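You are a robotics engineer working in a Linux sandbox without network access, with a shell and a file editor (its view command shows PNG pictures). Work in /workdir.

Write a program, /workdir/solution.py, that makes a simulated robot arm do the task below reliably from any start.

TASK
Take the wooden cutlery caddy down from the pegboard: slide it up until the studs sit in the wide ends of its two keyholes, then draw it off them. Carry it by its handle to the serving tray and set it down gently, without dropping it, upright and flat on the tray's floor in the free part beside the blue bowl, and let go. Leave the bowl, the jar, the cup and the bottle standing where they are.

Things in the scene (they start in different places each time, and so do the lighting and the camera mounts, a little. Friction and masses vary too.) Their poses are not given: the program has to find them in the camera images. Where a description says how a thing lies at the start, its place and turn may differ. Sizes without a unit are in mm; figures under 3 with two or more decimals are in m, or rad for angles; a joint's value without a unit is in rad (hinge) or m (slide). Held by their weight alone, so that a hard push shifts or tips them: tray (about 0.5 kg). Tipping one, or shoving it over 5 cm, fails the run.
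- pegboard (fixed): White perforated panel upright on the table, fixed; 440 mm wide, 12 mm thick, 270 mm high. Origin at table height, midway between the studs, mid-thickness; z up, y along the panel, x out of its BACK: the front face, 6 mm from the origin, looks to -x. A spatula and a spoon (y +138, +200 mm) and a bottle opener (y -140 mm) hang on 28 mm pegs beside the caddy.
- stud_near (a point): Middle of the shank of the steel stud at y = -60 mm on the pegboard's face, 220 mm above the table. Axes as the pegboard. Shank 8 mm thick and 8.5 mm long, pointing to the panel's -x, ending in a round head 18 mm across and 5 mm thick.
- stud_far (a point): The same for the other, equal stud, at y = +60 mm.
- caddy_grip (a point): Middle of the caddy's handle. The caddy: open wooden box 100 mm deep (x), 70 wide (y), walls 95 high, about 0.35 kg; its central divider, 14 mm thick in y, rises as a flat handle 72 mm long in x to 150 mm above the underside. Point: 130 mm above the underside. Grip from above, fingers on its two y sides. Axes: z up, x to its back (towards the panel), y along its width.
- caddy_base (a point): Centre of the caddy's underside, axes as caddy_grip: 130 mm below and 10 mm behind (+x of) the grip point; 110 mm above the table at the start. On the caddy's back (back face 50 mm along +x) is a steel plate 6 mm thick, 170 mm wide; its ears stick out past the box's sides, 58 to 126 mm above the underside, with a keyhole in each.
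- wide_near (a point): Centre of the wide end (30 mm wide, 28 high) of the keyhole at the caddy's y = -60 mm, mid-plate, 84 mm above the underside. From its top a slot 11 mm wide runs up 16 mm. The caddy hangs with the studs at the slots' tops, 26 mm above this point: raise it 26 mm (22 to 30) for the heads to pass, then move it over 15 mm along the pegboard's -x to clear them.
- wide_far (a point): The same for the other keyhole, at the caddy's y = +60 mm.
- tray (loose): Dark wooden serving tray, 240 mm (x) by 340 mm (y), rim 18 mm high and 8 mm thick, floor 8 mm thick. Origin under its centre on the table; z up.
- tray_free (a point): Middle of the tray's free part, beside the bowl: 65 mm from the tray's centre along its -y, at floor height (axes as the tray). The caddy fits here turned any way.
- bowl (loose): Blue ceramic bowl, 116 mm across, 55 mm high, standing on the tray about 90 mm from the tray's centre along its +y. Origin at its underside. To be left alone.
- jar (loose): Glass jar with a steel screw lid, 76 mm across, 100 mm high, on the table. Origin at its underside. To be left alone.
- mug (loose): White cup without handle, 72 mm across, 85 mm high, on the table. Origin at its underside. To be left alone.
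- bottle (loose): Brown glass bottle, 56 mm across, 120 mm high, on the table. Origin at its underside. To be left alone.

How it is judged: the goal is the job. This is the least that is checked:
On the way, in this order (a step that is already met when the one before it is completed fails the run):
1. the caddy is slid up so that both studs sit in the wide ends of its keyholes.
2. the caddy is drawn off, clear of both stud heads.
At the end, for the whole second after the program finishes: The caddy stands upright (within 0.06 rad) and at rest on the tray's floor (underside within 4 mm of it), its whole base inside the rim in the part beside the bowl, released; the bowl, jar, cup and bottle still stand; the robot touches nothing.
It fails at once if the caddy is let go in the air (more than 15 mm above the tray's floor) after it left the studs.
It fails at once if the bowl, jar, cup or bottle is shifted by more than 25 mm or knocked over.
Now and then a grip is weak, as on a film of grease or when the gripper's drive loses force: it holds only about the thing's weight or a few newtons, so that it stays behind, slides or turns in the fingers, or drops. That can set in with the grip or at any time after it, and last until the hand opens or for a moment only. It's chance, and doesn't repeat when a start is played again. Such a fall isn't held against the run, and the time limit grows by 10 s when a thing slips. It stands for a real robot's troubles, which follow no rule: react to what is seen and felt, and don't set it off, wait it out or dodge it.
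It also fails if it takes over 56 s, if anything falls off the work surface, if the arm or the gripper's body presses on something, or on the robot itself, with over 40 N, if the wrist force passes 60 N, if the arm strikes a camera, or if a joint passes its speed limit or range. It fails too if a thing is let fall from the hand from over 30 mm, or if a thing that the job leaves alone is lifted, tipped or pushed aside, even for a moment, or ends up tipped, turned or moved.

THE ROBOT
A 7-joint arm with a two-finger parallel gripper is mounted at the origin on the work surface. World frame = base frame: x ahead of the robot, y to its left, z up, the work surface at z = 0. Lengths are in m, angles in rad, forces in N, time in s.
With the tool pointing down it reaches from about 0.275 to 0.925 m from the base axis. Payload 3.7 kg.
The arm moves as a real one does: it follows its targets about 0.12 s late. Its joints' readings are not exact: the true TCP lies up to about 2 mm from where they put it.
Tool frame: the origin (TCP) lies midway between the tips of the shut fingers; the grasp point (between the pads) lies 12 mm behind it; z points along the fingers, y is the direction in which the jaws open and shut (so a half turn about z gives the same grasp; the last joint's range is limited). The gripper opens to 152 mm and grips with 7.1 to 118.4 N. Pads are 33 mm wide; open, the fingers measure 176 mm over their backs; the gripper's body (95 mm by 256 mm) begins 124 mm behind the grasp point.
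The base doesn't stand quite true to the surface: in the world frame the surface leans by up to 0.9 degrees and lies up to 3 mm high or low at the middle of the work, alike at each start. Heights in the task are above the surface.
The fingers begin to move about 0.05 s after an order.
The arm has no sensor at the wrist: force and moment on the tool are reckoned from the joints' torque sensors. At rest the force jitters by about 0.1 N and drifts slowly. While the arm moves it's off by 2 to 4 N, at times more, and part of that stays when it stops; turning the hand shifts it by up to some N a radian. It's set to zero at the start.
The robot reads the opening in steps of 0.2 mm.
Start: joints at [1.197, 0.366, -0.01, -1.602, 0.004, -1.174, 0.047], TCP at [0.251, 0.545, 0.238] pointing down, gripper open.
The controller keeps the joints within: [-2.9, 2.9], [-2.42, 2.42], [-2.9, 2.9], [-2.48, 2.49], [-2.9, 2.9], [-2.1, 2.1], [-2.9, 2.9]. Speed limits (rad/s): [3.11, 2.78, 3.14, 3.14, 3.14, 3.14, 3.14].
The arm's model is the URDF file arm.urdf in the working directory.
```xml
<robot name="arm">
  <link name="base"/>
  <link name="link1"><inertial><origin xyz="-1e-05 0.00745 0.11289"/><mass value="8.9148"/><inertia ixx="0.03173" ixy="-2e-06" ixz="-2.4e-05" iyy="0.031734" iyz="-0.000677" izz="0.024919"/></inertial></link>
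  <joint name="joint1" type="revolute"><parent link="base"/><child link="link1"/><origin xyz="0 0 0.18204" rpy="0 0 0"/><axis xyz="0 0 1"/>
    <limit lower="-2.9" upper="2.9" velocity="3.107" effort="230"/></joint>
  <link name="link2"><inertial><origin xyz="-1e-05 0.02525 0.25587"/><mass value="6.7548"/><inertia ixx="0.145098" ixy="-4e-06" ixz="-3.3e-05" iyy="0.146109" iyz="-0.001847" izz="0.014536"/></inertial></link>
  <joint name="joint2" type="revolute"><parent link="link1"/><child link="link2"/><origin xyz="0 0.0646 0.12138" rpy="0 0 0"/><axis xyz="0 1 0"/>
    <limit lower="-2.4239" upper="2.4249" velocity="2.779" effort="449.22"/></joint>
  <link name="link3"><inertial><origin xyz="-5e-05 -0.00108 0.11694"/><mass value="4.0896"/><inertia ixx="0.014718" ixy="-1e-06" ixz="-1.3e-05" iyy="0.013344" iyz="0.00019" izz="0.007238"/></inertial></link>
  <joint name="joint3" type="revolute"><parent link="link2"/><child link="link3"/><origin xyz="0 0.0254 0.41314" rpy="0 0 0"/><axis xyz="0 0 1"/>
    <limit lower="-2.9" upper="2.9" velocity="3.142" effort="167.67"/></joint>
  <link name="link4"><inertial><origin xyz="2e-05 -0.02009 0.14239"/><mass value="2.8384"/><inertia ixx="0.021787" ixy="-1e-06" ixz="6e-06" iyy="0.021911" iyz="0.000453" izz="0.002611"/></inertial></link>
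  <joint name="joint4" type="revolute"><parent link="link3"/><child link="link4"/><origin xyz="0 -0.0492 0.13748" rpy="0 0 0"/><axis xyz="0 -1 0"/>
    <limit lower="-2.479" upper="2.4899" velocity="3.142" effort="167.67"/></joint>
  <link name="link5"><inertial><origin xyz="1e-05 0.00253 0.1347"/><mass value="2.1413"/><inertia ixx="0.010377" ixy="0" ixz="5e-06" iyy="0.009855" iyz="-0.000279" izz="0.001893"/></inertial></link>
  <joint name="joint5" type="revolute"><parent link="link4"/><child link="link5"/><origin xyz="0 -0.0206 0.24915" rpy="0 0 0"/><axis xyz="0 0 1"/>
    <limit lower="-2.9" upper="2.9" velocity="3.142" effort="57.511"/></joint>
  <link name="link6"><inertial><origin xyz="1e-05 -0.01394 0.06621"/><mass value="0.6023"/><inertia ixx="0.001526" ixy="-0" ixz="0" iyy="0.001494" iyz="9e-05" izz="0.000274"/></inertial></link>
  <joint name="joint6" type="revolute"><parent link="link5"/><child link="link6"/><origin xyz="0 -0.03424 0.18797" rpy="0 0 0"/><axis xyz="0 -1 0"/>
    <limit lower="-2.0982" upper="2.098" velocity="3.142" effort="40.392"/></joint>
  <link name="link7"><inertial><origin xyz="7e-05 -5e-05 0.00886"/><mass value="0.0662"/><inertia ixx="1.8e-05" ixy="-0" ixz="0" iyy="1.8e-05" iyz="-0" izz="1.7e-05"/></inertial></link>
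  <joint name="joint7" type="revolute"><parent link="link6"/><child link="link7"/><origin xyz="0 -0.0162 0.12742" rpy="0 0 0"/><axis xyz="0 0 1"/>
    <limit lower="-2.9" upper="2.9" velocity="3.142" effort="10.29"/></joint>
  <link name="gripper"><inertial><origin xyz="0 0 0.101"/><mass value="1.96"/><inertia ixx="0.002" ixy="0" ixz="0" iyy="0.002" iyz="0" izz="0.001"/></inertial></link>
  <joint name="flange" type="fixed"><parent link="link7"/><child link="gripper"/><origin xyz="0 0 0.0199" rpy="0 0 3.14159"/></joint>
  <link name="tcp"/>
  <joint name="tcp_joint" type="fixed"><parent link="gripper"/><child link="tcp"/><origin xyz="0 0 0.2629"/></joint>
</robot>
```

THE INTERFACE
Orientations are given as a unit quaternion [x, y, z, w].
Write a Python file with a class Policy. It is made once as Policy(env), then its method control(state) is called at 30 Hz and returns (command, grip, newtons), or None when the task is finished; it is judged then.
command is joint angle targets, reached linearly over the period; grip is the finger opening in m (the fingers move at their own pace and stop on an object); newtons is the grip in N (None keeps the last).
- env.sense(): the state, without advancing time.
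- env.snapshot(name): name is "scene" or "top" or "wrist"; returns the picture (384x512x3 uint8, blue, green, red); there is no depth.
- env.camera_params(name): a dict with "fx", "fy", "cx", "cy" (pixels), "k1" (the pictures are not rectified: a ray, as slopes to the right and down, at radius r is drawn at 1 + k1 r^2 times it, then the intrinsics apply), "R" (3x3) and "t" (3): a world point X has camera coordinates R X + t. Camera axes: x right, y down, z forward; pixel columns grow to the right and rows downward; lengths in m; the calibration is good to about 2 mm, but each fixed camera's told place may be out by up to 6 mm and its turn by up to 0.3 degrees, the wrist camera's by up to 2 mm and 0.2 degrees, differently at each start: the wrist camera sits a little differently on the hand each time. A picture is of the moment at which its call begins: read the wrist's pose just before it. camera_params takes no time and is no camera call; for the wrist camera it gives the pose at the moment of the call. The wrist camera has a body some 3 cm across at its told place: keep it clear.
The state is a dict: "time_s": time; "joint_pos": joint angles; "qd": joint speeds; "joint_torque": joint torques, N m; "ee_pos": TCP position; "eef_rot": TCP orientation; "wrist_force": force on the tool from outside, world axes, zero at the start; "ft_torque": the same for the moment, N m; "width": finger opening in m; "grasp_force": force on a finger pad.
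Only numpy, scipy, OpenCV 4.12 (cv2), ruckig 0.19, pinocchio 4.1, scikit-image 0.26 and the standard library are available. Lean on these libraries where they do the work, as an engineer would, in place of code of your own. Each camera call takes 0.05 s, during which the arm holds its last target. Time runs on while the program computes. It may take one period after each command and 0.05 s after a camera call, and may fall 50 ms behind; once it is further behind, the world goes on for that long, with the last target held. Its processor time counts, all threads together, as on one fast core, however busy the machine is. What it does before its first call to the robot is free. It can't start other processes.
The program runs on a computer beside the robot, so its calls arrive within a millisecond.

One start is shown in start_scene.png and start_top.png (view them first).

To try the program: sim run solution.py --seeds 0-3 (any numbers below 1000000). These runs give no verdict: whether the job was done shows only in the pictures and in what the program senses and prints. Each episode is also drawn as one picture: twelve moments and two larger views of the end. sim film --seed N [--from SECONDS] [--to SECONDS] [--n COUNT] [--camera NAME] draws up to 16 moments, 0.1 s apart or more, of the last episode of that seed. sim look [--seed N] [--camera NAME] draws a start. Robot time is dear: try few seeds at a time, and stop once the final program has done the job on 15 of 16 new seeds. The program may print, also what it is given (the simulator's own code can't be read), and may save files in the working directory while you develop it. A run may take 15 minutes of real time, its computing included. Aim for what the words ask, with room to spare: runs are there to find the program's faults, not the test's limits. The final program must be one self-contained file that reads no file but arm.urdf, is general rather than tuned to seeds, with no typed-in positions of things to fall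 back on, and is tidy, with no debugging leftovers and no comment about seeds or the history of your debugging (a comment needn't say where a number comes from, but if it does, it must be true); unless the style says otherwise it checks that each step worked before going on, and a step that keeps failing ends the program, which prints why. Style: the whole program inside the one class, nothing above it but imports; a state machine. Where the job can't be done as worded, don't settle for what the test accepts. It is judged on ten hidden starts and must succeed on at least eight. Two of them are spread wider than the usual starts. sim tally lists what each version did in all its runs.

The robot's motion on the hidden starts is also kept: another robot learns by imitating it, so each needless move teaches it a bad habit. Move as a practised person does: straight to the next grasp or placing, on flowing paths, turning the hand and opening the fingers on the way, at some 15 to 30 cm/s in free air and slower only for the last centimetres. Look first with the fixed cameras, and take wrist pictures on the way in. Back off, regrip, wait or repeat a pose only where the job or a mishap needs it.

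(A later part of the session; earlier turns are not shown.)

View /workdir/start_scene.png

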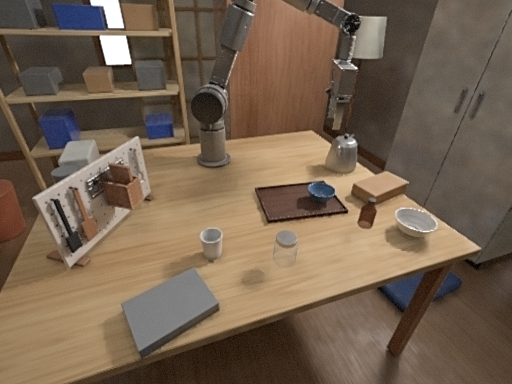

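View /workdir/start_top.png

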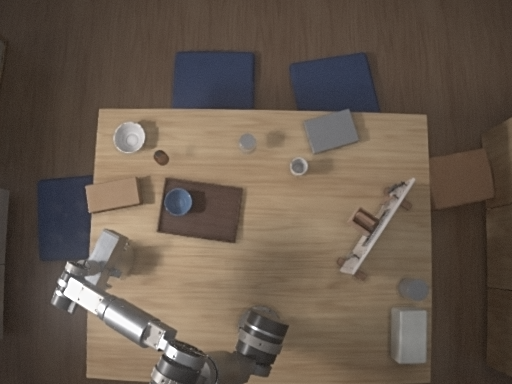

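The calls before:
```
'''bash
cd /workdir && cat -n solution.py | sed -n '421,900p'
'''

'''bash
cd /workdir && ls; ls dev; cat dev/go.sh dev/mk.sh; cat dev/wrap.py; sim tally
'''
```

```text
   421	    @staticmethod
   422	    def _apply(frame, points):
   423	        return points @ frame.rotation.T + frame.translation
   424	
   425	    @staticmethod
   426	    def _pose(frame, near_yaw):
   427	        roll, pitch, yaw = pin.rpy.matrixToRpy(frame.rotation)
   428	        return np.r_[frame.translation, near_yaw + (yaw - near_yaw + np.pi) % (2 * np.pi) - np.pi, pitch, roll]
   429	
   430	    def _arm_pose(self, hand):
   431	        """The pose of a hand frame, its yaw on the branch that keeps the last joint nearest its middle."""
   432	        return self._pose(hand, np.arctan2(hand.translation[1], hand.translation[0]))
   433	
   434	    def _hand(self):
   435	        return pin.SE3(Rotation.from_quat(self.now["eef_rot"]).as_matrix() @ self.HAND_FROM_TOOL, np.array(self.now["ee_pos"]))
   436	
   437	    def _solve(self, pose, joints):
   438	        """Inverse kinematics from nearby joints; joint 3 stays put, which keeps the elbow up."""
   439	        hand = self._frame(*pose)
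   440	        for _ in range(4):
   441	            jacobian = pin.computeFrameJacobian(self.model, self.data, joints, self.tcp, pin.LOCAL_WORLD_ALIGNED)
   442	            tool = pin.updateFramePlacement(self.model, self.data, self.tcp)
   443	            error = np.r_[hand.translation - tool.translation, pin.log3(hand.rotation @ self.HAND_FROM_TOOL @ tool.rotation.T)]
   444	            jacobian[:, 2] = 0
   445	            joints = joints + jacobian.T @ np.linalg.solve(jacobian @ jacobian.T + 1e-5 * np.eye(6), error)
   446	        return joints
   447	
   448	    def _command(self, pose):
   449	        step = self._solve(pose, self.joints) - self.joints
   450	        step /= max(1.0, np.max(np.abs(step) / (0.7 * self.model.velocityLimit * self.PERIOD)))
   451	        self.joints = np.clip(self.joints + step, self.model.lowerPositionLimit + 0.03, self.model.upperPositionLimit - 0.03)
   452	        self.target = pose
   453	
   454	    def _lead_friction(self):
   455	        """The joint targets to send. A joint sticks when it turns back, which would bend the short path through
   456	        the keyholes, so there its target is led until the arm's controller, integrating once it is close, takes over."""
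   457	        friction = np.clip(self.friction + 6 * (self.joints - self.last_joints), -self.STICTION / 2, self.STICTION / 2)
   458	        unhooking = self.state in ("slide_up", "draw_off")
   459	        if not unhooking or np.abs(self.last_joints + self.lead - self.now["joint_pos"]).max() < 0.024:
   460	            self.lead *= np.exp(-self.PERIOD / 0.23)
   461	        self.lead += unhooking * (friction - self.friction)
   462	        self.friction, self.last_joints = friction, self.joints
   463	        return self.joints + self.lead
   464	
   465	    def _plan(self, points, cruise, leave=None, arrive=None):
   466	        """Time a B-spline from the present target; leave and arrive are slow zones, as (speed, length)."""
   467	        points = np.array([self.target, *points])
   468	        degree = min(3, len(points) - 1)
   469	        knots = np.r_[np.zeros(degree), np.linspace(0, 1, len(points) - degree + 1), np.ones(degree)]
   470	        path = BSpline(knots, points, degree)((1 - np.cos(np.linspace(0, np.pi, 300))) / 2)
   471	        moves = np.diff(path, axis=0)
   472	        steps = np.maximum(np.linalg.norm(moves[:, :3], axis=1), 0.2 * np.linalg.norm(moves[:, 3:], axis=1)) + 1e-9
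   473	        along = np.r_[0, steps.cumsum()]
   474	        bend = np.linalg.norm(np.diff(moves[:, :3] / steps[:, None], axis=0), axis=1) / steps[1:]
   475	        limit = np.r_[0, np.minimum(cruise, np.sqrt(0.7 / (bend + 1e-6))), 0]
   476	        for zone, distance in ((leave, along), (arrive, along[-1] - along)):
   477	            if zone:
   478	                limit = np.where(distance < zone[1], np.minimum(limit, zone[0]), limit)
   479	        speed = np.sqrt((limit ** 2 + 2 * 0.6 * np.abs(along[:, None] - along)).min(1))
   480	        times = np.r_[0, (2 * steps / (speed[1:] + speed[:-1])).cumsum()]
   481	        ticks = np.arange(-2 * self.PERIOD, times[-1] + 3 * self.PERIOD, self.PERIOD)
   482	        progress = uniform_filter1d(np.interp(ticks, times, along), 5, mode="nearest")
   483	        self.route = np.column_stack([np.interp(progress, along, column) for column in (*path.T, along[-1] - along)])
   484	        self.tick, self.remaining = 0.0, along[-1]
   485	        self.trim = ruckig.InputParameter(6)
   486	        self.trim.max_velocity = [0.15] * 3 + [0.6] * 3
   487	        self.trim.max_acceleration = [0.6] * 3 + [2.5] * 3
   488	        self.trim.max_jerk = [6.0] * 3 + [25.0] * 3
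   489	        self.trimmer, self.trimmed = ruckig.Ruckig(6, self.PERIOD), ruckig.OutputParameter(6)
   490	        self.pace = 1.0
   491	
   492	    def _aim(self, hand):
   493	        """Blend the end of the running route over to a new hand frame."""
   494	        end = self.route[-1, :6]
   495	        self.trim.target_position = list(self._pose(hand, end[3]) - end)
   496	
   497	    def _advance(self):
   498	        """Command the route's next pose; False once it has ended."""
   499	        if self.tick >= len(self.route) - 1 and np.allclose(self.trim.current_position, self.trim.target_position, atol=1e-5):
   500	            return False
   501	        self.trimmer.update(self.trim, self.trimmed)
   502	        self.trimmed.pass_to_input(self.trim)
   503	        self.tick += self.pace
   504	        *pose, self.remaining = (np.interp(self.tick, np.arange(len(self.route)), column) for column in self.route.T)
   505	        self._command(np.add(pose, self.trim.current_position))
   506	        return True
   507	
   508	    def _follow(self, until=-1.0):
   509	        """Follow the route to its end, or until only so much of it is left."""
   510	        while self.remaining > until and self._advance():
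   511	            yield
   512	
   513	    def _follow_guarded(self, direction, newtons):
   514	        """Follow the route to its end; stop and return True if something resists the given direction."""
   515	        before = np.array(self.now["wrist_force"])
   516	        while self._advance():
   517	            yield
   518	            if (before - self.now["wrist_force"]) @ direction > newtons:
   519	                yield from self._stop()
   520	                return True
   521	        return False
   522	
   523	    def _halt(self):
   524	        """Slow to a stand along the route."""
   525	        while self.pace > 0:
   526	            self.pace = max(self.pace - 0.15, 0)
   527	            if not self._advance():
   528	                break
   529	            yield
   530	        self.pace = 0
   531	
   532	    def _stop(self):
   533	        """Stop at once where the hand is, on meeting something."""
   534	        self._command(self._pose(self._hand(), self.target[3]))
   535	        self.pace = 0
   536	        yield
   537	
   538	    def _settle(self, distance):
   539	        """Let the hand catch up with its target."""
   540	        for _ in range(25):
   541	            if np.linalg.norm(self.now["ee_pos"] - self.target[:3]) < distance:
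   542	                break
   543	            yield
   544	
   545	    def _wait(self, seconds):
   546	        for _ in range(round(seconds / self.PERIOD)):
   547	            yield
   548	
   549	    # ------------------------------------------------------------------ finding things
   550	
   551	    def _find_board(self, top, scene):
   552	        """Seek the board's white top edge from above, then try both facings against both fixed cameras."""
   553	        ground, flat = self._overhead(top, self.BOARD[1, 2], 0.004)
   554	        white = np.clip(2 * flat.min(-1) - flat.max(-1), 0, None)
   555	        ridge = cv2.blur(np.clip(cv2.morphologyEx(white, cv2.MORPH_TOPHAT, np.ones((11, 11))), 0, 40), (3, 3))
   556	        line = np.linspace(-0.22, 0.22, 56)
   557	        marks = np.array([(x, y) for x in (0, -0.04, 0.04) for y in line])
   558	        weights = np.repeat([1, -0.5, -0.5], len(line)) / len(line)
   559	        places, fits = [], []
   560	        for _, x, y, yaw in self._sweep(ridge[::2, ::2], ground[::2, ::2], marks, weights):
   561	            if len(places) < 2 and all(np.hypot(x - a, y - b) > 0.2 for a, b, _ in places):
   562	                places.append((x, y, yaw))
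   563	        for (x, y, yaw), turn in itertools.product(places, (0, np.pi)):
   564	            guess = self._frame(x, y, 0, yaw + turn) * self._frame(y=-self.BOARD[:, 1].mean())
   565	            aside, match_aside, _ = self._fit(self.rack_shape, guess, [0.008, 0.015, 0, 0, 0, 0.04], scene)
   566	            above, match_above, _ = self._fit(self.rack_shape, aside, [0.006, 0.006, 0, 0, 0, 0.01], top)
   567	            _, match_caddy, _ = self._fit(self.caddy_shape, above * self.hanging, [0.002, 0.002, 0, 0, 0, 0], top)
   568	            fits.append((pin.SE3.Interpolate(aside, above, 0.5), match_aside + match_above + match_caddy))
   569	        board, match = self._best(fits)
   570	        return board if match > 1.1 else None
   571	
   572	    def _find_tray(self, top):
   573	        """Seek the tray's dark outline from above; the blue bowl tells which end is which."""
   574	        ground, flat = self._overhead(top, self.TRAY[1, 2], 0.008)
   575	        size, points = self.TRAY[1, :2], self.tray_shape["points"]
   576	        rim = points[points[:, 2] == 0, :2]
   577	        marks = np.r_[rim * (size + 0.016) / size, rim * (size - 0.012) / size]
   578	        weights = np.repeat([1, -1], len(rim)) / len(rim)
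   579	        contrast, x, y, yaw = self._sweep(np.log(flat[..., 1] + 15), ground, marks, weights)[0]
   580	        tray, _, _ = self._fit(self.tray_shape, self._frame(x, y, 0, yaw), [0.001, 0.001, 0, 0, 0, 0.04], top)
   581	        local = self._apply(tray.inverse(), ground)
   582	        blue = (np.abs(local[..., :2]) < size).all(-1) & (flat[..., 0] > 1.1 * flat[..., 2])
   583	        if contrast < 0.2 or blue.sum() < 30:
   584	            return None
   585	        return tray * self._frame(yaw=0 if local[blue, 1].mean() > 0 else np.pi)
   586	
   587	    def _refine_board(self, doubt):
   588	        """Aim anew from a wrist picture of the board and the caddy; True if it was a clear one."""
   589	        sigma = [doubt, doubt, 0.004, 0.004, 0.004, 2 * doubt]
   590	        board, match, _ = self._fit(self.rack_shape, self.board, sigma, self._look("wrist"))
   591	        if match > 0.35:
   592	            self.board = board
   593	            self._aim(board * self.hanging * self.grip)
   594	        return match > 0.5
   595	
   596	    def _refine_tray(self, view):
   597	        sigma = [0.012, 0.012, 0.002, 0.002, 0.002, 0.02]
   598	        tray, match, _ = self._fit(self.tray_shape, self.tray, sigma, view, [(self.caddy, self.caddy_solids)])
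   599	        if match > 0.55:
   600	            self.tray = tray
   601	
   602	    def _track(self, view, left_behind=()):
   603	        """Update where the caddy is, its plate first and then its turn; returns how far it slipped, or 0."""
   604	        expected, blockers = view["hand"] * self.held, self._board_blocker()
   605	        close = np.array([0.001, 0.0005, 0.002, 0.002, 0.015, 0.002])
   606	        guesses = [self._frame(z=rise) * expected for rise in (0.012, 0, -0.014, -0.028)] + list(left_behind)
   607	        plates = [self._fit(self.plate_shape, guess, [0.004, 0.0005, 0.008, 0.002, 0, 0], view, blockers)[0]
   608	                  for guess in guesses]
   609	        fits = [self._polish(self.held_shape, guess, close, view, blockers) for guess in [expected, *plates]]
   610	        caddy, match, _ = self._best(fits)
   611	        if np.linalg.norm(caddy.act(self.PLATE_TOP) - expected.act(self.PLATE_TOP)) > 0.003 or match < 0.55:
   612	            turns = [self._moved(self.held_shape, caddy, np.r_[0, 0, 0, 0, turn, 0]) for turn in np.linspace(-0.42, 0.42, 25)]
   613	            fits += [self._polish(self.held_shape, turn, close, view, blockers) for turn in turns]
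   614	        pads = np.array([0, 0, 0.125])
   615	        caddy, _, evidence = self._best(fits[:1] + [fit for fit in fits if (fit[0].act(pads) - expected.act(pads))[2] < 0.005])
   616	        shift = caddy.act(self.PLATE_TOP) - expected.act(self.PLATE_TOP)
   617	        turn = abs(pin.log3(expected.rotation.T @ caddy.rotation)[1])
   618	        slid = shift[2] < -0.003 or np.linalg.norm(shift) > 0.008
   619	        turned = turn > 0.06 and evidence > 1.3 * fits[0][2] and not self.on_studs
   620	        self.caddy = caddy if slid or turned else expected
   621	        self.held = view["hand"].inverse() * self.caddy
   622	        return max(np.linalg.norm(shift), 0.1 * turn) if slid or turned else 0.0
   623	
   624	    def _find_caddy(self, wrist, scene):
   625	        """Seek the caddy on the studs, then near where it was lost, first where the scene picture has changed most."""
   626	        change = np.abs(cv2.blur(scene["image"] - self.first_scene["image"], (2, 2))).max(-1) > 0.25
   627	        change = cv2.GaussianBlur(change.astype(np.float32), (0, 0), 7)
   628	        places = self._disc(0.18) + [*self.caddy.translation[:2], 0.06]
   629	        places = places[self._apply(self.board.inverse(), places)[:, 0] < -0.04]
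   630	        pixels = np.clip(np.rint(self._project(scene, places)).astype(int), 0, np.array(change.shape[::-1]) - 1)
   631	        places = places[np.argsort(-change[pixels[:, 1], pixels[:, 0]])]
   632	        edges, blockers = self._edge_layers(wrist), self._board_blocker()
   633	        fits = [self._fit(self.caddy_shape, self.board * self.hanging, [0.003, 0.002, 0.008, 0.03, 0.05, 0.01], wrist, blockers)]
   634	        for _ in range(7):
   635	            _, match, evidence = self._best(fits)
   636	            if (match > 0.7 and evidence > 200) or not len(places):
   637	                break
   638	            fits += self._fit_resting(wrist, edges, places[0])
   639	            places = places[np.linalg.norm(places - places[0], axis=1) > 0.05]
   640	        fits += self._fit_resting(wrist, edges, self._best(fits)[0].act(self.BOX.mean(0)))
   641	        caddy, match, evidence = self._best(fits)
   642	        return caddy if match > 0.62 and evidence > 160 else None
   643	
   644	    def _fit_resting(self, view, edges, place):
   645	        blockers = self._board_blocker()
   646	        rough = [self._fit(self.caddy_shape, guess, [0.006, 0.006, 0.006, 0.1, 0.1, 0.1], view, blockers)
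   647	                 for guess in self._resting_guesses(view, edges, place)]
   648	        return [self._fit(self.caddy_shape, caddy, [0.003, 0.003, 0.003, 0.04, 0.04, 0.04], view, blockers)
   649	                for caddy, _, _ in sorted(rough, key=lambda fit: -fit[2])[:6]]
   650	
   651	    @staticmethod
   652	    def _disc(radius):
   653	        """Level offsets on a 6 mm grid within a radius."""
< truncated lines 234-240 >
...w["image"], (0, 0), 0.7)
   661	        right, down = (cv2.Sobel(smooth, -1, *order, scale=1 / 8) for order in ((1, 0), (0, 1)))
   662	        xx, xy, yy = (np.einsum("ijk,ijk->ij", a, b) for a, b in ((right, right), (right, down), (down, down)))
   663	        layers = []
   664	        for angle in np.linspace(0, np.pi, 12, endpoint=False, dtype=np.float32):
   665	            cos, sin = np.cos(angle), np.sin(angle)
   666	            contrast = np.sqrt(np.abs(sin * sin * xx - 2 * sin * cos * xy + cos * cos * yy))
   667	            layers.append(cv2.GaussianBlur(contrast / (contrast + 0.06), (0, 0), 1.5))
   668	        return layers - np.mean(layers, axis=0)
   669	
   670	    def _resting_guesses(self, view, edges, place):
   671	        """For each way the caddy may stand, lean or lie round a place, its frame at the best turn and shift."""
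   672	        corners = np.array([corner for solid in self.caddy_solids for corner in itertools.product(*solid.T)])
   673	        tilts = [(0, roll) for roll in (0, 16, -16, 49, -49, 66, -66)]
   674	        tilts += [(pitch, 0) for pitch in (14, -14, 30, -30, 76, -76, 90, -90)]
   675	        tilts += [(pitch, side * roll) for pitch, roll in ((-25, 86), (-15, 70), (-15, 50), (12, 50)) for side in (1, -1)]
   676	        turns = Rotation.from_euler("z", np.arange(0, 360, 8)[:, None], degrees=True).as_matrix()
   677	        offsets = self._disc(0.04)
   678	        rows, columns = edges.shape[1:]
   679	        shifts = np.rint(self._project(view, place + offsets) - self._project(view, place)).astype(int) @ [1, columns]
   680	        ground = np.r_[place[:2], self.board.translation[2] + 0.005]
   681	        under_camera = self._frame(*(-view["R"].T @ view["t"])[:2])
   682	        guesses = []
   683	        for pitch, roll in np.radians(tilts):
   684	            rest = self._frame(pitch=pitch, roll=roll)
   685	            rest = self._frame(*-rest.act(self.BOX.mean(0))[:2], -self._apply(rest, corners)[:, 2].min()) * rest
   686	            seen = self._visible(self.caddy_shape, under_camera * rest, dict(view, blockers=[]))
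   687	            points, along = self.caddy_shape["points"][seen], self.caddy_shape["along"][seen]
   688	            pixels, ahead = (self._project(view, self._apply(rest, p) @ turns.transpose(0, 2, 1) + ground) for p in (points, points + along))
   689	            right, down = np.moveaxis(ahead - pixels, -1, 0)
   690	            layer = np.rint(np.arctan2(down, right) * 12 / np.pi).astype(int) % 12
   691	            index = layer * rows * columns + np.rint(pixels).astype(int) @ [1, columns]
   692	            scores = np.einsum("stp,tp->st", edges.take(index + shifts[:, None, None], mode="clip"), np.hypot(right, down))
   693	            shift, turn = np.unravel_index(scores.argmax(), scores.shape)
   694	            guesses.append(pin.SE3(turns[turn], ground + offsets[shift]) * rest)
   695	        return guesses
   696	
   697	    def _board_blocker(self):
   698	        return [(self.board, [self.BOARD])]
   699	
   700	    @staticmethod
   701	    def _best(fits):
   702	        return max(fits, key=lambda fit: fit[-1])
   703	
   704	    # ------------------------------------------------------------------ pictures and edge fitting
   705	
   706	    def _look(self, name):
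   707	        """A picture with its calibration and, for the wrist camera, the parts of the hand that block the view."""
   708	        self.now = self.env.sense()
   709	        view = dict(self.env.camera_params(name), blockers=[])
   710	        view["picture"] = self.env.snapshot(name)
   711	        view["image"] = cv2.LUT(view["picture"], np.log(np.arange(256, dtype=np.float32) + 15))
   712	        if name == "wrist":
   713	            half = self.now["width"] / 2
   714	            finger = np.array([[[-0.018, half - 0.001, -0.001], [0.018, half + 0.015, 0.05]],
   715	                               [[-0.018, half, 0.03], [0.018, half + 0.035, 0.14]]])
   716	            body = [[[-0.0475, -0.135, 0.18], [0.0475, 0.135, 0.22]], [[-0.022, -0.135, 0.11], [0.022, 0.135, 0.22]]]
   717	            view["hand"] = self._hand()
   718	            view["blockers"] = [(view["hand"], np.sort([*finger, *(finger * [1, -1, 1]), *body], axis=1))]
   719	        return view
   720	
   721	    @staticmethod
   722	    def _project(view, points):
   723	        local = points @ view["R"].T + view["t"]
   724	        slope = local[..., :2] / np.maximum(local[..., 2:], 0.01)
   725	        radius2 = np.minimum(slope[..., :1] ** 2 + slope[..., 1:] ** 2, 1.5)
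   726	        return slope * (1 + view["k1"] * radius2) * [view["fx"], view["fy"]] + [view["cx"], view["cy"]]
   727	
   728	    def _overhead(self, view, height, cell):
   729	        """The picture redrawn on a level grid that covers the arm's reach."""
   730	        axes = np.arange(0.05, 1.0, cell), np.arange(-0.85, 0.85, cell), height
   731	        ground = np.stack(np.meshgrid(*axes, indexing="ij"), -1)[:, :, 0]
   732	        pixels = self._project(view, ground).astype(np.float32)
   733	        return ground, cv2.remap(view["picture"], pixels, None, cv2.INTER_LINEAR).astype(np.float32)
   734	
   735	    def _sweep(self, feature, ground, marks, weights):
   736	        """Correlate a pattern of weighted marks with a grid at every turn: (score, x, y, yaw), best first."""
   737	        cell = ground[1, 0, 0] - ground[0, 0, 0]
   738	        half = int(np.linalg.norm(marks, axis=1).max() / cell) + 2
   739	        found = []
   740	        for yaw in np.radians(np.arange(0, 180, 5)):
   741	            kernel = np.zeros((2 * half + 1,) * 2, np.float32)
   742	            cells = np.rint(marks @ self._frame(yaw=yaw).rotation[:2, :2].T / cell).astype(int) + half
   743	            np.add.at(kernel, tuple(cells.T), weights)
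   744	            _, score, _, (column, row) = cv2.minMaxLoc(cv2.filter2D(feature, -1, kernel))
   745	            found.append((score, *ground[row, column, :2], yaw))
   746	        return sorted(found, reverse=True)
   747	
   748	    @staticmethod
   749	    def _shape(parts, pivot):
   750	        """Sample the edges of boxes. A part is (frame, solids, dark openings in the first solid, spacing)."""
   751	        rows = []
   752	        for frame, solids, openings, spacing in parts:
   753	            for number, (low, high) in enumerate([*solids, *openings]):
   754	                is_opening = number >= len(solids)
   755	                others = [solid for index, solid in enumerate(solids) if index != (0 if is_opening else number)]
   756	                for axis in np.flatnonzero(high > low):
   757	                    count = max(3, round((high[axis] - low[axis]) / spacing))
   758	                    pitch = (high[axis] - low[axis]) / count
   759	                    ticks = [np.unique(pair) for pair in zip(low, high)]
   760	                    ticks[axis] = low[axis] + pitch * (np.arange(count) + 0.5)
   761	                    for point in map(np.array, itertools.product(*ticks)):
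   762	                        if not any(((a <= point) & (point <= b)).all() for a, b in others):
   763	                            inward = np.sign((low + high) / 2 - point) * (np.arange(3) != axis) * is_opening
   764	                            rows.append([frame.act(point), pitch * frame.rotation[:, axis], frame.rotation @ inward])
   765	        points, along, dark = np.array(rows).transpose(1, 0, 2)
   766	        return {"points": points, "along": along, "dark": dark, "pivot": np.array(pivot), "weight": np.ones(len(points)),
   767	                "grey": np.zeros(len(points), bool), "solids": [(frame, solids) for frame, solids, _, _ in parts]}
   768	
   769	    def _held_shapes(self):
   770	        """The caddy, and its plate's top alone, for the view from straight above in the hand. There the height
   771	        shows mostly in the plate's apparent width, so its short ends, which image a little wide, count for more."""
   772	        points = self.caddy_shape["points"].copy()
   773	        top = np.isclose(points[:, 2], self.PLATE[1, 2]) & (points[:, 0] >= self.PLATE[0, 0])
   774	        ends = top & np.isclose(np.abs(points[:, 1]), self.PLATE[1, 1])
   775	        points[ends, 1] *= 1.006
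   776	        whole = dict(self.caddy_shape, points=points, pivot=self.PLATE_TOP, weight=np.where(ends, 8.0, 1.0), grey=top)
   777	        return whole, dict(whole, **{key: whole[key][top] for key in ("points", "along", "dark", "grey", "weight")})
   778	
   779	    def _visible(self, shape, place, view, blockers=()):
   780	        """Which edge samples lie in the picture with no box between them and the camera."""
   781	        points = self._apply(place, shape["points"])
   782	        pixels = self._project(view, points)
   783	        seen = ((pixels > 3) & (pixels < np.array(view["image"].shape[1::-1]) - 4)).all(1)
   784	        own = [(place * frame, solids) for frame, solids in shape["solids"]]
   785	        for frame, solids in [*own, *view["blockers"], *blockers]:
   786	            solids = np.asarray(solids)
   787	            eye = frame.actInv(-view["R"].T @ view["t"])
   788	            rays = self._apply(frame.inverse(), points) - eye + 1e-9
   789	            near = (solids[:, None, 0] + 3e-4 - eye) / rays
   790	            far = (solids[:, None, 1] - 3e-4 - eye) / rays
   791	            enter, leave = np.minimum(near, far).max(-1), np.maximum(near, far).min(-1)
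   792	            seen &= ~((enter < leave) & (enter < 1) & (leave > 0)).any(0)
   793	        return seen
   794	
   795	    def _edge_profiles(self, shape, seen, place, view, reach):
   796	        """Per sample: the edge strength across it in half-pixel steps, its motion across per unit move of
   797	        the shape, and the length in pixels that it stands for (shared out where edges coincide)."""
   798	        points = shape["points"][seen]
   799	        axes = np.broadcast_to(np.eye(3)[:, None], (3, *points.shape))
   800	        moves = np.array([shape["along"][seen], shape["dark"][seen], *axes, *np.cross(axes, points - shape["pivot"])])
   801	        pixels = self._project(view, self._apply(place, points))
   802	        rates = (self._project(view, self._apply(place, points + 1e-4 * moves)) - pixels) / 1e-4
   803	        length = np.linalg.norm(rates[0], axis=1) + 1e-9
   804	        tangent = rates[0] / length[:, None]
   805	        normal = tangent[:, ::-1] * [1, -1]
   806	        across = (rates * normal).sum(-1)
   807	        lines = pixels[:, None] + np.arange(-reach - 0.5, reach + 0.75, 0.5)[:, None] * normal[:, None]
   808	        colours = sum(cv2.remap(view["image"], (lines + side * tangent[:, None]).astype(np.float32), None,
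   809	                                cv2.INTER_LINEAR, borderMode=cv2.BORDER_REPLICATE) for side in (-1.5, 0, 1.5)) / 3
   810	        change = colours[:, 2:] - colours[:, :-2]
   811	        contrast = np.linalg.norm(change, axis=-1) * (change[..., 1] * across[1, :, None] <= 0)
   812	        tint = cv2.erode(np.abs(colours[:, 1:-1, 2] - colours[:, 1:-1, 0]), np.ones((1, 7)))
   813	        contrast *= np.where(shape["grey"][seen, None], np.clip((0.3 - tint) / 0.12, 0, 1), 1)
   814	        apart, ahead = (pixels @ way.T - (pixels * way).sum(1) for way in (normal, tangent))
   815	        parallel = np.square(np.square(tangent @ tangent.T))
   816	        crowd = (np.clip(1 - np.abs(apart) / 2.5, 0, 1) * np.clip(1 - np.abs(ahead) / length, 0, 1) * parallel).sum(1)
   817	        return contrast / (contrast + 0.12), across[2:].T, shape["weight"][seen] * length / np.maximum(crowd, 1)
   818	
   819	    @staticmethod
   820	    def _moved(shape, frame, move):
   821	        """A frame shifted along, and turned at the shape's pivot about, its own axes."""
   822	        turn = pin.exp3(move[3:])
   823	        return frame * pin.SE3(turn, move[:3] + shape["pivot"] - turn @ shape["pivot"])
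   824	
   825	    def _fit(self, shape, guess, sigma, view, blockers=()):
   826	        """Lay a shape's edges on a picture by a narrowing random search. sigma is the doubt about the guess."""
   827	        sigma, total = np.array(sigma), np.zeros(6)
   828	        for spread, reach, count in ((1.0, 30, 1500), (0.25, 10, 400)):
   829	            place = self._moved(shape, guess, total * sigma)
   830	            seen = self._visible(shape, place, view, blockers)
   831	            if seen.sum() < 20:
   832	                break
   833	            strength, jacobian, length = self._edge_profiles(shape, seen, place, view, reach)
   834	            centres = np.arange(len(strength)) * strength.shape[1] + 2 * reach
   835	            best = np.zeros((1, 6))
   836	            for blur, size in ((3.0, count), (1.5, 360), (1.0, 360)):
   837	                trials = np.r_[best, np.resize(best, (size, 6)) + spread * self.rng.normal(size=(size, 6))]
   838	                index = np.rint(np.clip(2 * (trials * sigma) @ jacobian.T, -2 * reach, 2 * reach)).astype(int)
   839	                score = cv2.GaussianBlur(strength, (0, 1), blur).ravel()[centres + index] @ length / length.sum()
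   840	                best = trials[np.argsort(0.001 * ((total + trials) ** 2).sum(1) - score)[:12]]
   841	                spread *= 0.4
   842	            total += best[0]
   843	        return self._polish(shape, guess, sigma, view, blockers, total)
   844	
   845	    def _polish(self, shape, guess, sigma, view, blockers=(), total=np.zeros(6)):
   846	        """Gauss-Newton steps onto the edges close by. Returns the frame, the share of visible edge
   847	        that was found, and the evidence: the length of edge found less a charge for all that was due."""
   848	        place = self._moved(shape, guess, total * sigma)
   849	        seen = self._visible(shape, place, view, blockers)
   850	        if seen.sum() < 20:
   851	            return guess, 0.0, 0.0
   852	        for _ in range(3):
   853	            strength, jacobian, length = self._edge_profiles(shape, seen, place, view, 2)
   854	            jacobian = jacobian * sigma
   855	            peak = strength[:, 1:-1].argmax(1) + 1
   856	            before, at, after = (strength[np.arange(len(peak)), peak + k] for k in (-1, 0, 1))
   857	            found = (at >= before) & (at >= after) & (at > 0.3)
   858	            shift = (peak - 4 + 0.5 * found * (after - before) / np.maximum(2 * at - before - after, 1e-6)) / 2
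   859	            weight = found * at * length / 5 / (1 + (shift / 0.6) ** 2)
   860	            total = total + np.linalg.solve(jacobian.T @ (weight[:, None] * jacobian) + np.eye(6),
   861	                                            jacobian.T @ (weight * shift) - total)
   862	            place = self._moved(shape, guess, total * sigma)
   863	        agree = found & (np.abs(shift) < 0.8)
   864	        return place, length @ agree / length.sum(), length @ (agree * at - 0.15)
```

```text
arm.urdf
data
dev
pics
solution.py
start_scene.png
start_top.png
explore.py
go.sh
grab.py
i.py
i_drop.py
inj.py
jm.py
jm2.py
jm3.py
logged.py
mk.sh
mont.py
off.py
per.py
show.py
t1.py
t2.py
t3.py
t4.py
t5.py
t6.py
t7.py
v0.py
v1.py
wrap.py
z.py
#!/bin/bash
# go.sh TAG SEEDS [extra.py]
cd /workdir; { cat solution.py dev/wrap.py; echo "TAG='$1'"; [ -n "$3" ] && cat $3; } > dev/logged.py; sim run dev/logged.py --seeds $2
(cat dev/inj.py; echo "PLANS=[$1]") > dev/i.py

import pickle as _pk, time as _tm
_Base = Policy
class _Env:
    def __init__(s, env, pics): s.e, s.pics = env, pics
    def sense(s): s.s = s.e.sense(); return s.s
    def camera_params(s, n): s.c = s.e.camera_params(n); return s.c
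    def snapshot(s, n):
        im = s.e.snapshot(n); s.pics.append((n, s.s, s.c, im)); return im
def _v(T): return np.r_[T.translation*1000, np.degrees(pin.rpy.matrixToRpy(T.rotation))[::-1]].round(1)
class Policy(_Base):
    def __init__(self, env):
        self.log, self.pics, self.fits, self.last = [], [], [], None
        np.set_printoptions(precision=1, suppress=True, linewidth=200)
        super().__init__(_Env(env, self.pics))
    def _fit(self, shape, guess, sigma, view, *a, **k):
        r = super()._fit(shape, guess, sigma, view, *a, **k)
        name = [n for n, v in vars(self).items() if v is shape]
        self.fits.append((len(self.pics)-1, self.state, name[0] if name else '?', guess.homogeneous, r[0].homogeneous, r[1], r[2]))
        if VERBOSE and 'hand' in view and self.state not in QUIET and not self.tracking:
            print(f"   {self.now['time_s']:.2f} {name} {_v(r[0])} inhand {_v(view['hand'].inverse()*r[0]*self.grip)} m={r[1]:.2f} e={r[2]:.0f}")
        return r
    tracking = False; lastg = 0
    def _track(self, view, *a, **k):
        n = len(self.fits); self.tracking = True; r = super()._track(view, *a, **k); self.tracking = False
        print(f"   {self.now['time_s']:.2f} track slip={r*1000:.1f} inhand {_v(self.held*self.grip)[[0,2,4]]} off={np.array(self._off_rest())*1000 if self.on_studs else ''} tray={(self.tray.actInv(self.caddy.translation)-self.TRAY_FREE)*1000 if self.state=='set_down' else ''}")
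        return r
    def control(self, s):
        try:
            r = super().control(self.fake(s))
        except Exception:
            import traceback; print(traceback.format_exc()); r = None
        if r is not None: r = self.inject(s, r)
        if self.gripping and r is not None and abs(s['grasp_force']-self.lastg) > 1.5: print(f"   {s['time_s']:.2f} {self.state} GRIP {s['grasp_force']:.1f} of {self.newtons} w={s['width']*1000:.1f}")
        if not self.gripping or abs(s['grasp_force']-self.lastg) > 1.5: self.lastg = s['grasp_force']
        if self.state != self.last:
            print(f"{s['time_s']:.2f} -> {self.state} w={s['width']*1000:.1f} F={s['wrist_force']}"); self.last = self.state
        if r is not None: self.log.append((s, self.state, self.target.copy(), r))
        else:
            pk = {}
            for (x, st, _, _), (y, *_) in zip(self.log[1:], self.log):
                b = pk.setdefault(st, [y['wrist_force'], 0]); b[1] = max(b[1], np.linalg.norm(x['wrist_force']-b[0]))
            print('force change', {k: round(float(v[1])) for k, v in pk.items()})
            for n in ('top', 'scene', 'wrist'): self._look(n)
            fn = f"/workdir/data/{TAG}_{int(self.tray.translation[0]*1000)}_{int(self.tray.translation[1]*1000)}.pkl"
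            _pk.dump(dict(log=self.log, pics=self.pics, fits=self.fits, board=self.board.homogeneous, tray=self.tray.homogeneous), open(fn, 'wb')); print(fn)
        return r
    def fake(self, s): return s
    def inject(self, s, r): return r
VERBOSE = True; QUIET = ("search",)
version 1, dev/grab.py: 16 runs, on seeds 0-15; peak wrist force 0 N, highest fall 0 mm, largest shift of a thing to be left alone 0 mm
version 2, dev/explore.py: 3 runs, on seeds 0-2; peak wrist force 4 N, highest fall 0 mm, largest shift of a thing to be left alone 0 mm
version 3, dev/logged.py: 4 runs, on seeds 0-3; peak wrist force 42 N, highest fall 0 mm, largest shift of a thing to be left alone 0 mm
version 4, dev/logged.py: 4 runs, on seeds 4-7; peak wrist force 19 N, highest fall 0 mm, largest shift of a thing to be left alone 0 mm
version 5, dev/logged.py: 4 runs, on seeds 8-11; peak wrist force 31 N, highest fall 110 mm, largest shift of a thing to be left alone 11 mm
version 6, dev/logged.py: 8 runs, on seeds 12-19; peak wrist force 22 N, highest fall 0 mm, largest shift of a thing to be left alone 0 mm
version 7, dev/logged.py: 3 runs, on seeds 20-22; peak wrist force 32 N, highest fall 4 mm, largest shift of a thing to be left alone 0 mm
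version 8, dev/logged.py: 3 runs, on seeds 23-25; peak wrist force 52 N, highest fall 10 mm, largest shift of a thing to be left alone 0 mm
version 9, dev/logged.py: 3 runs, on seeds 23-25; peak wrist force 47 N, highest fall 13 mm, largest shift of a thing to be left alone 0 mm
version 10, dev/logged.py: 2 runs, on seeds 26-27; peak wrist force 17 N, highest fall 90 mm, largest shift of a thing to be left alone 0 mm
version 11, dev/logged.py: 3 runs, on seeds 28-30; peak wrist force 16 N, highest fall 113 mm, largest shift of a thing to be left alone 1 mm
The program as it stands hasn't run.
```

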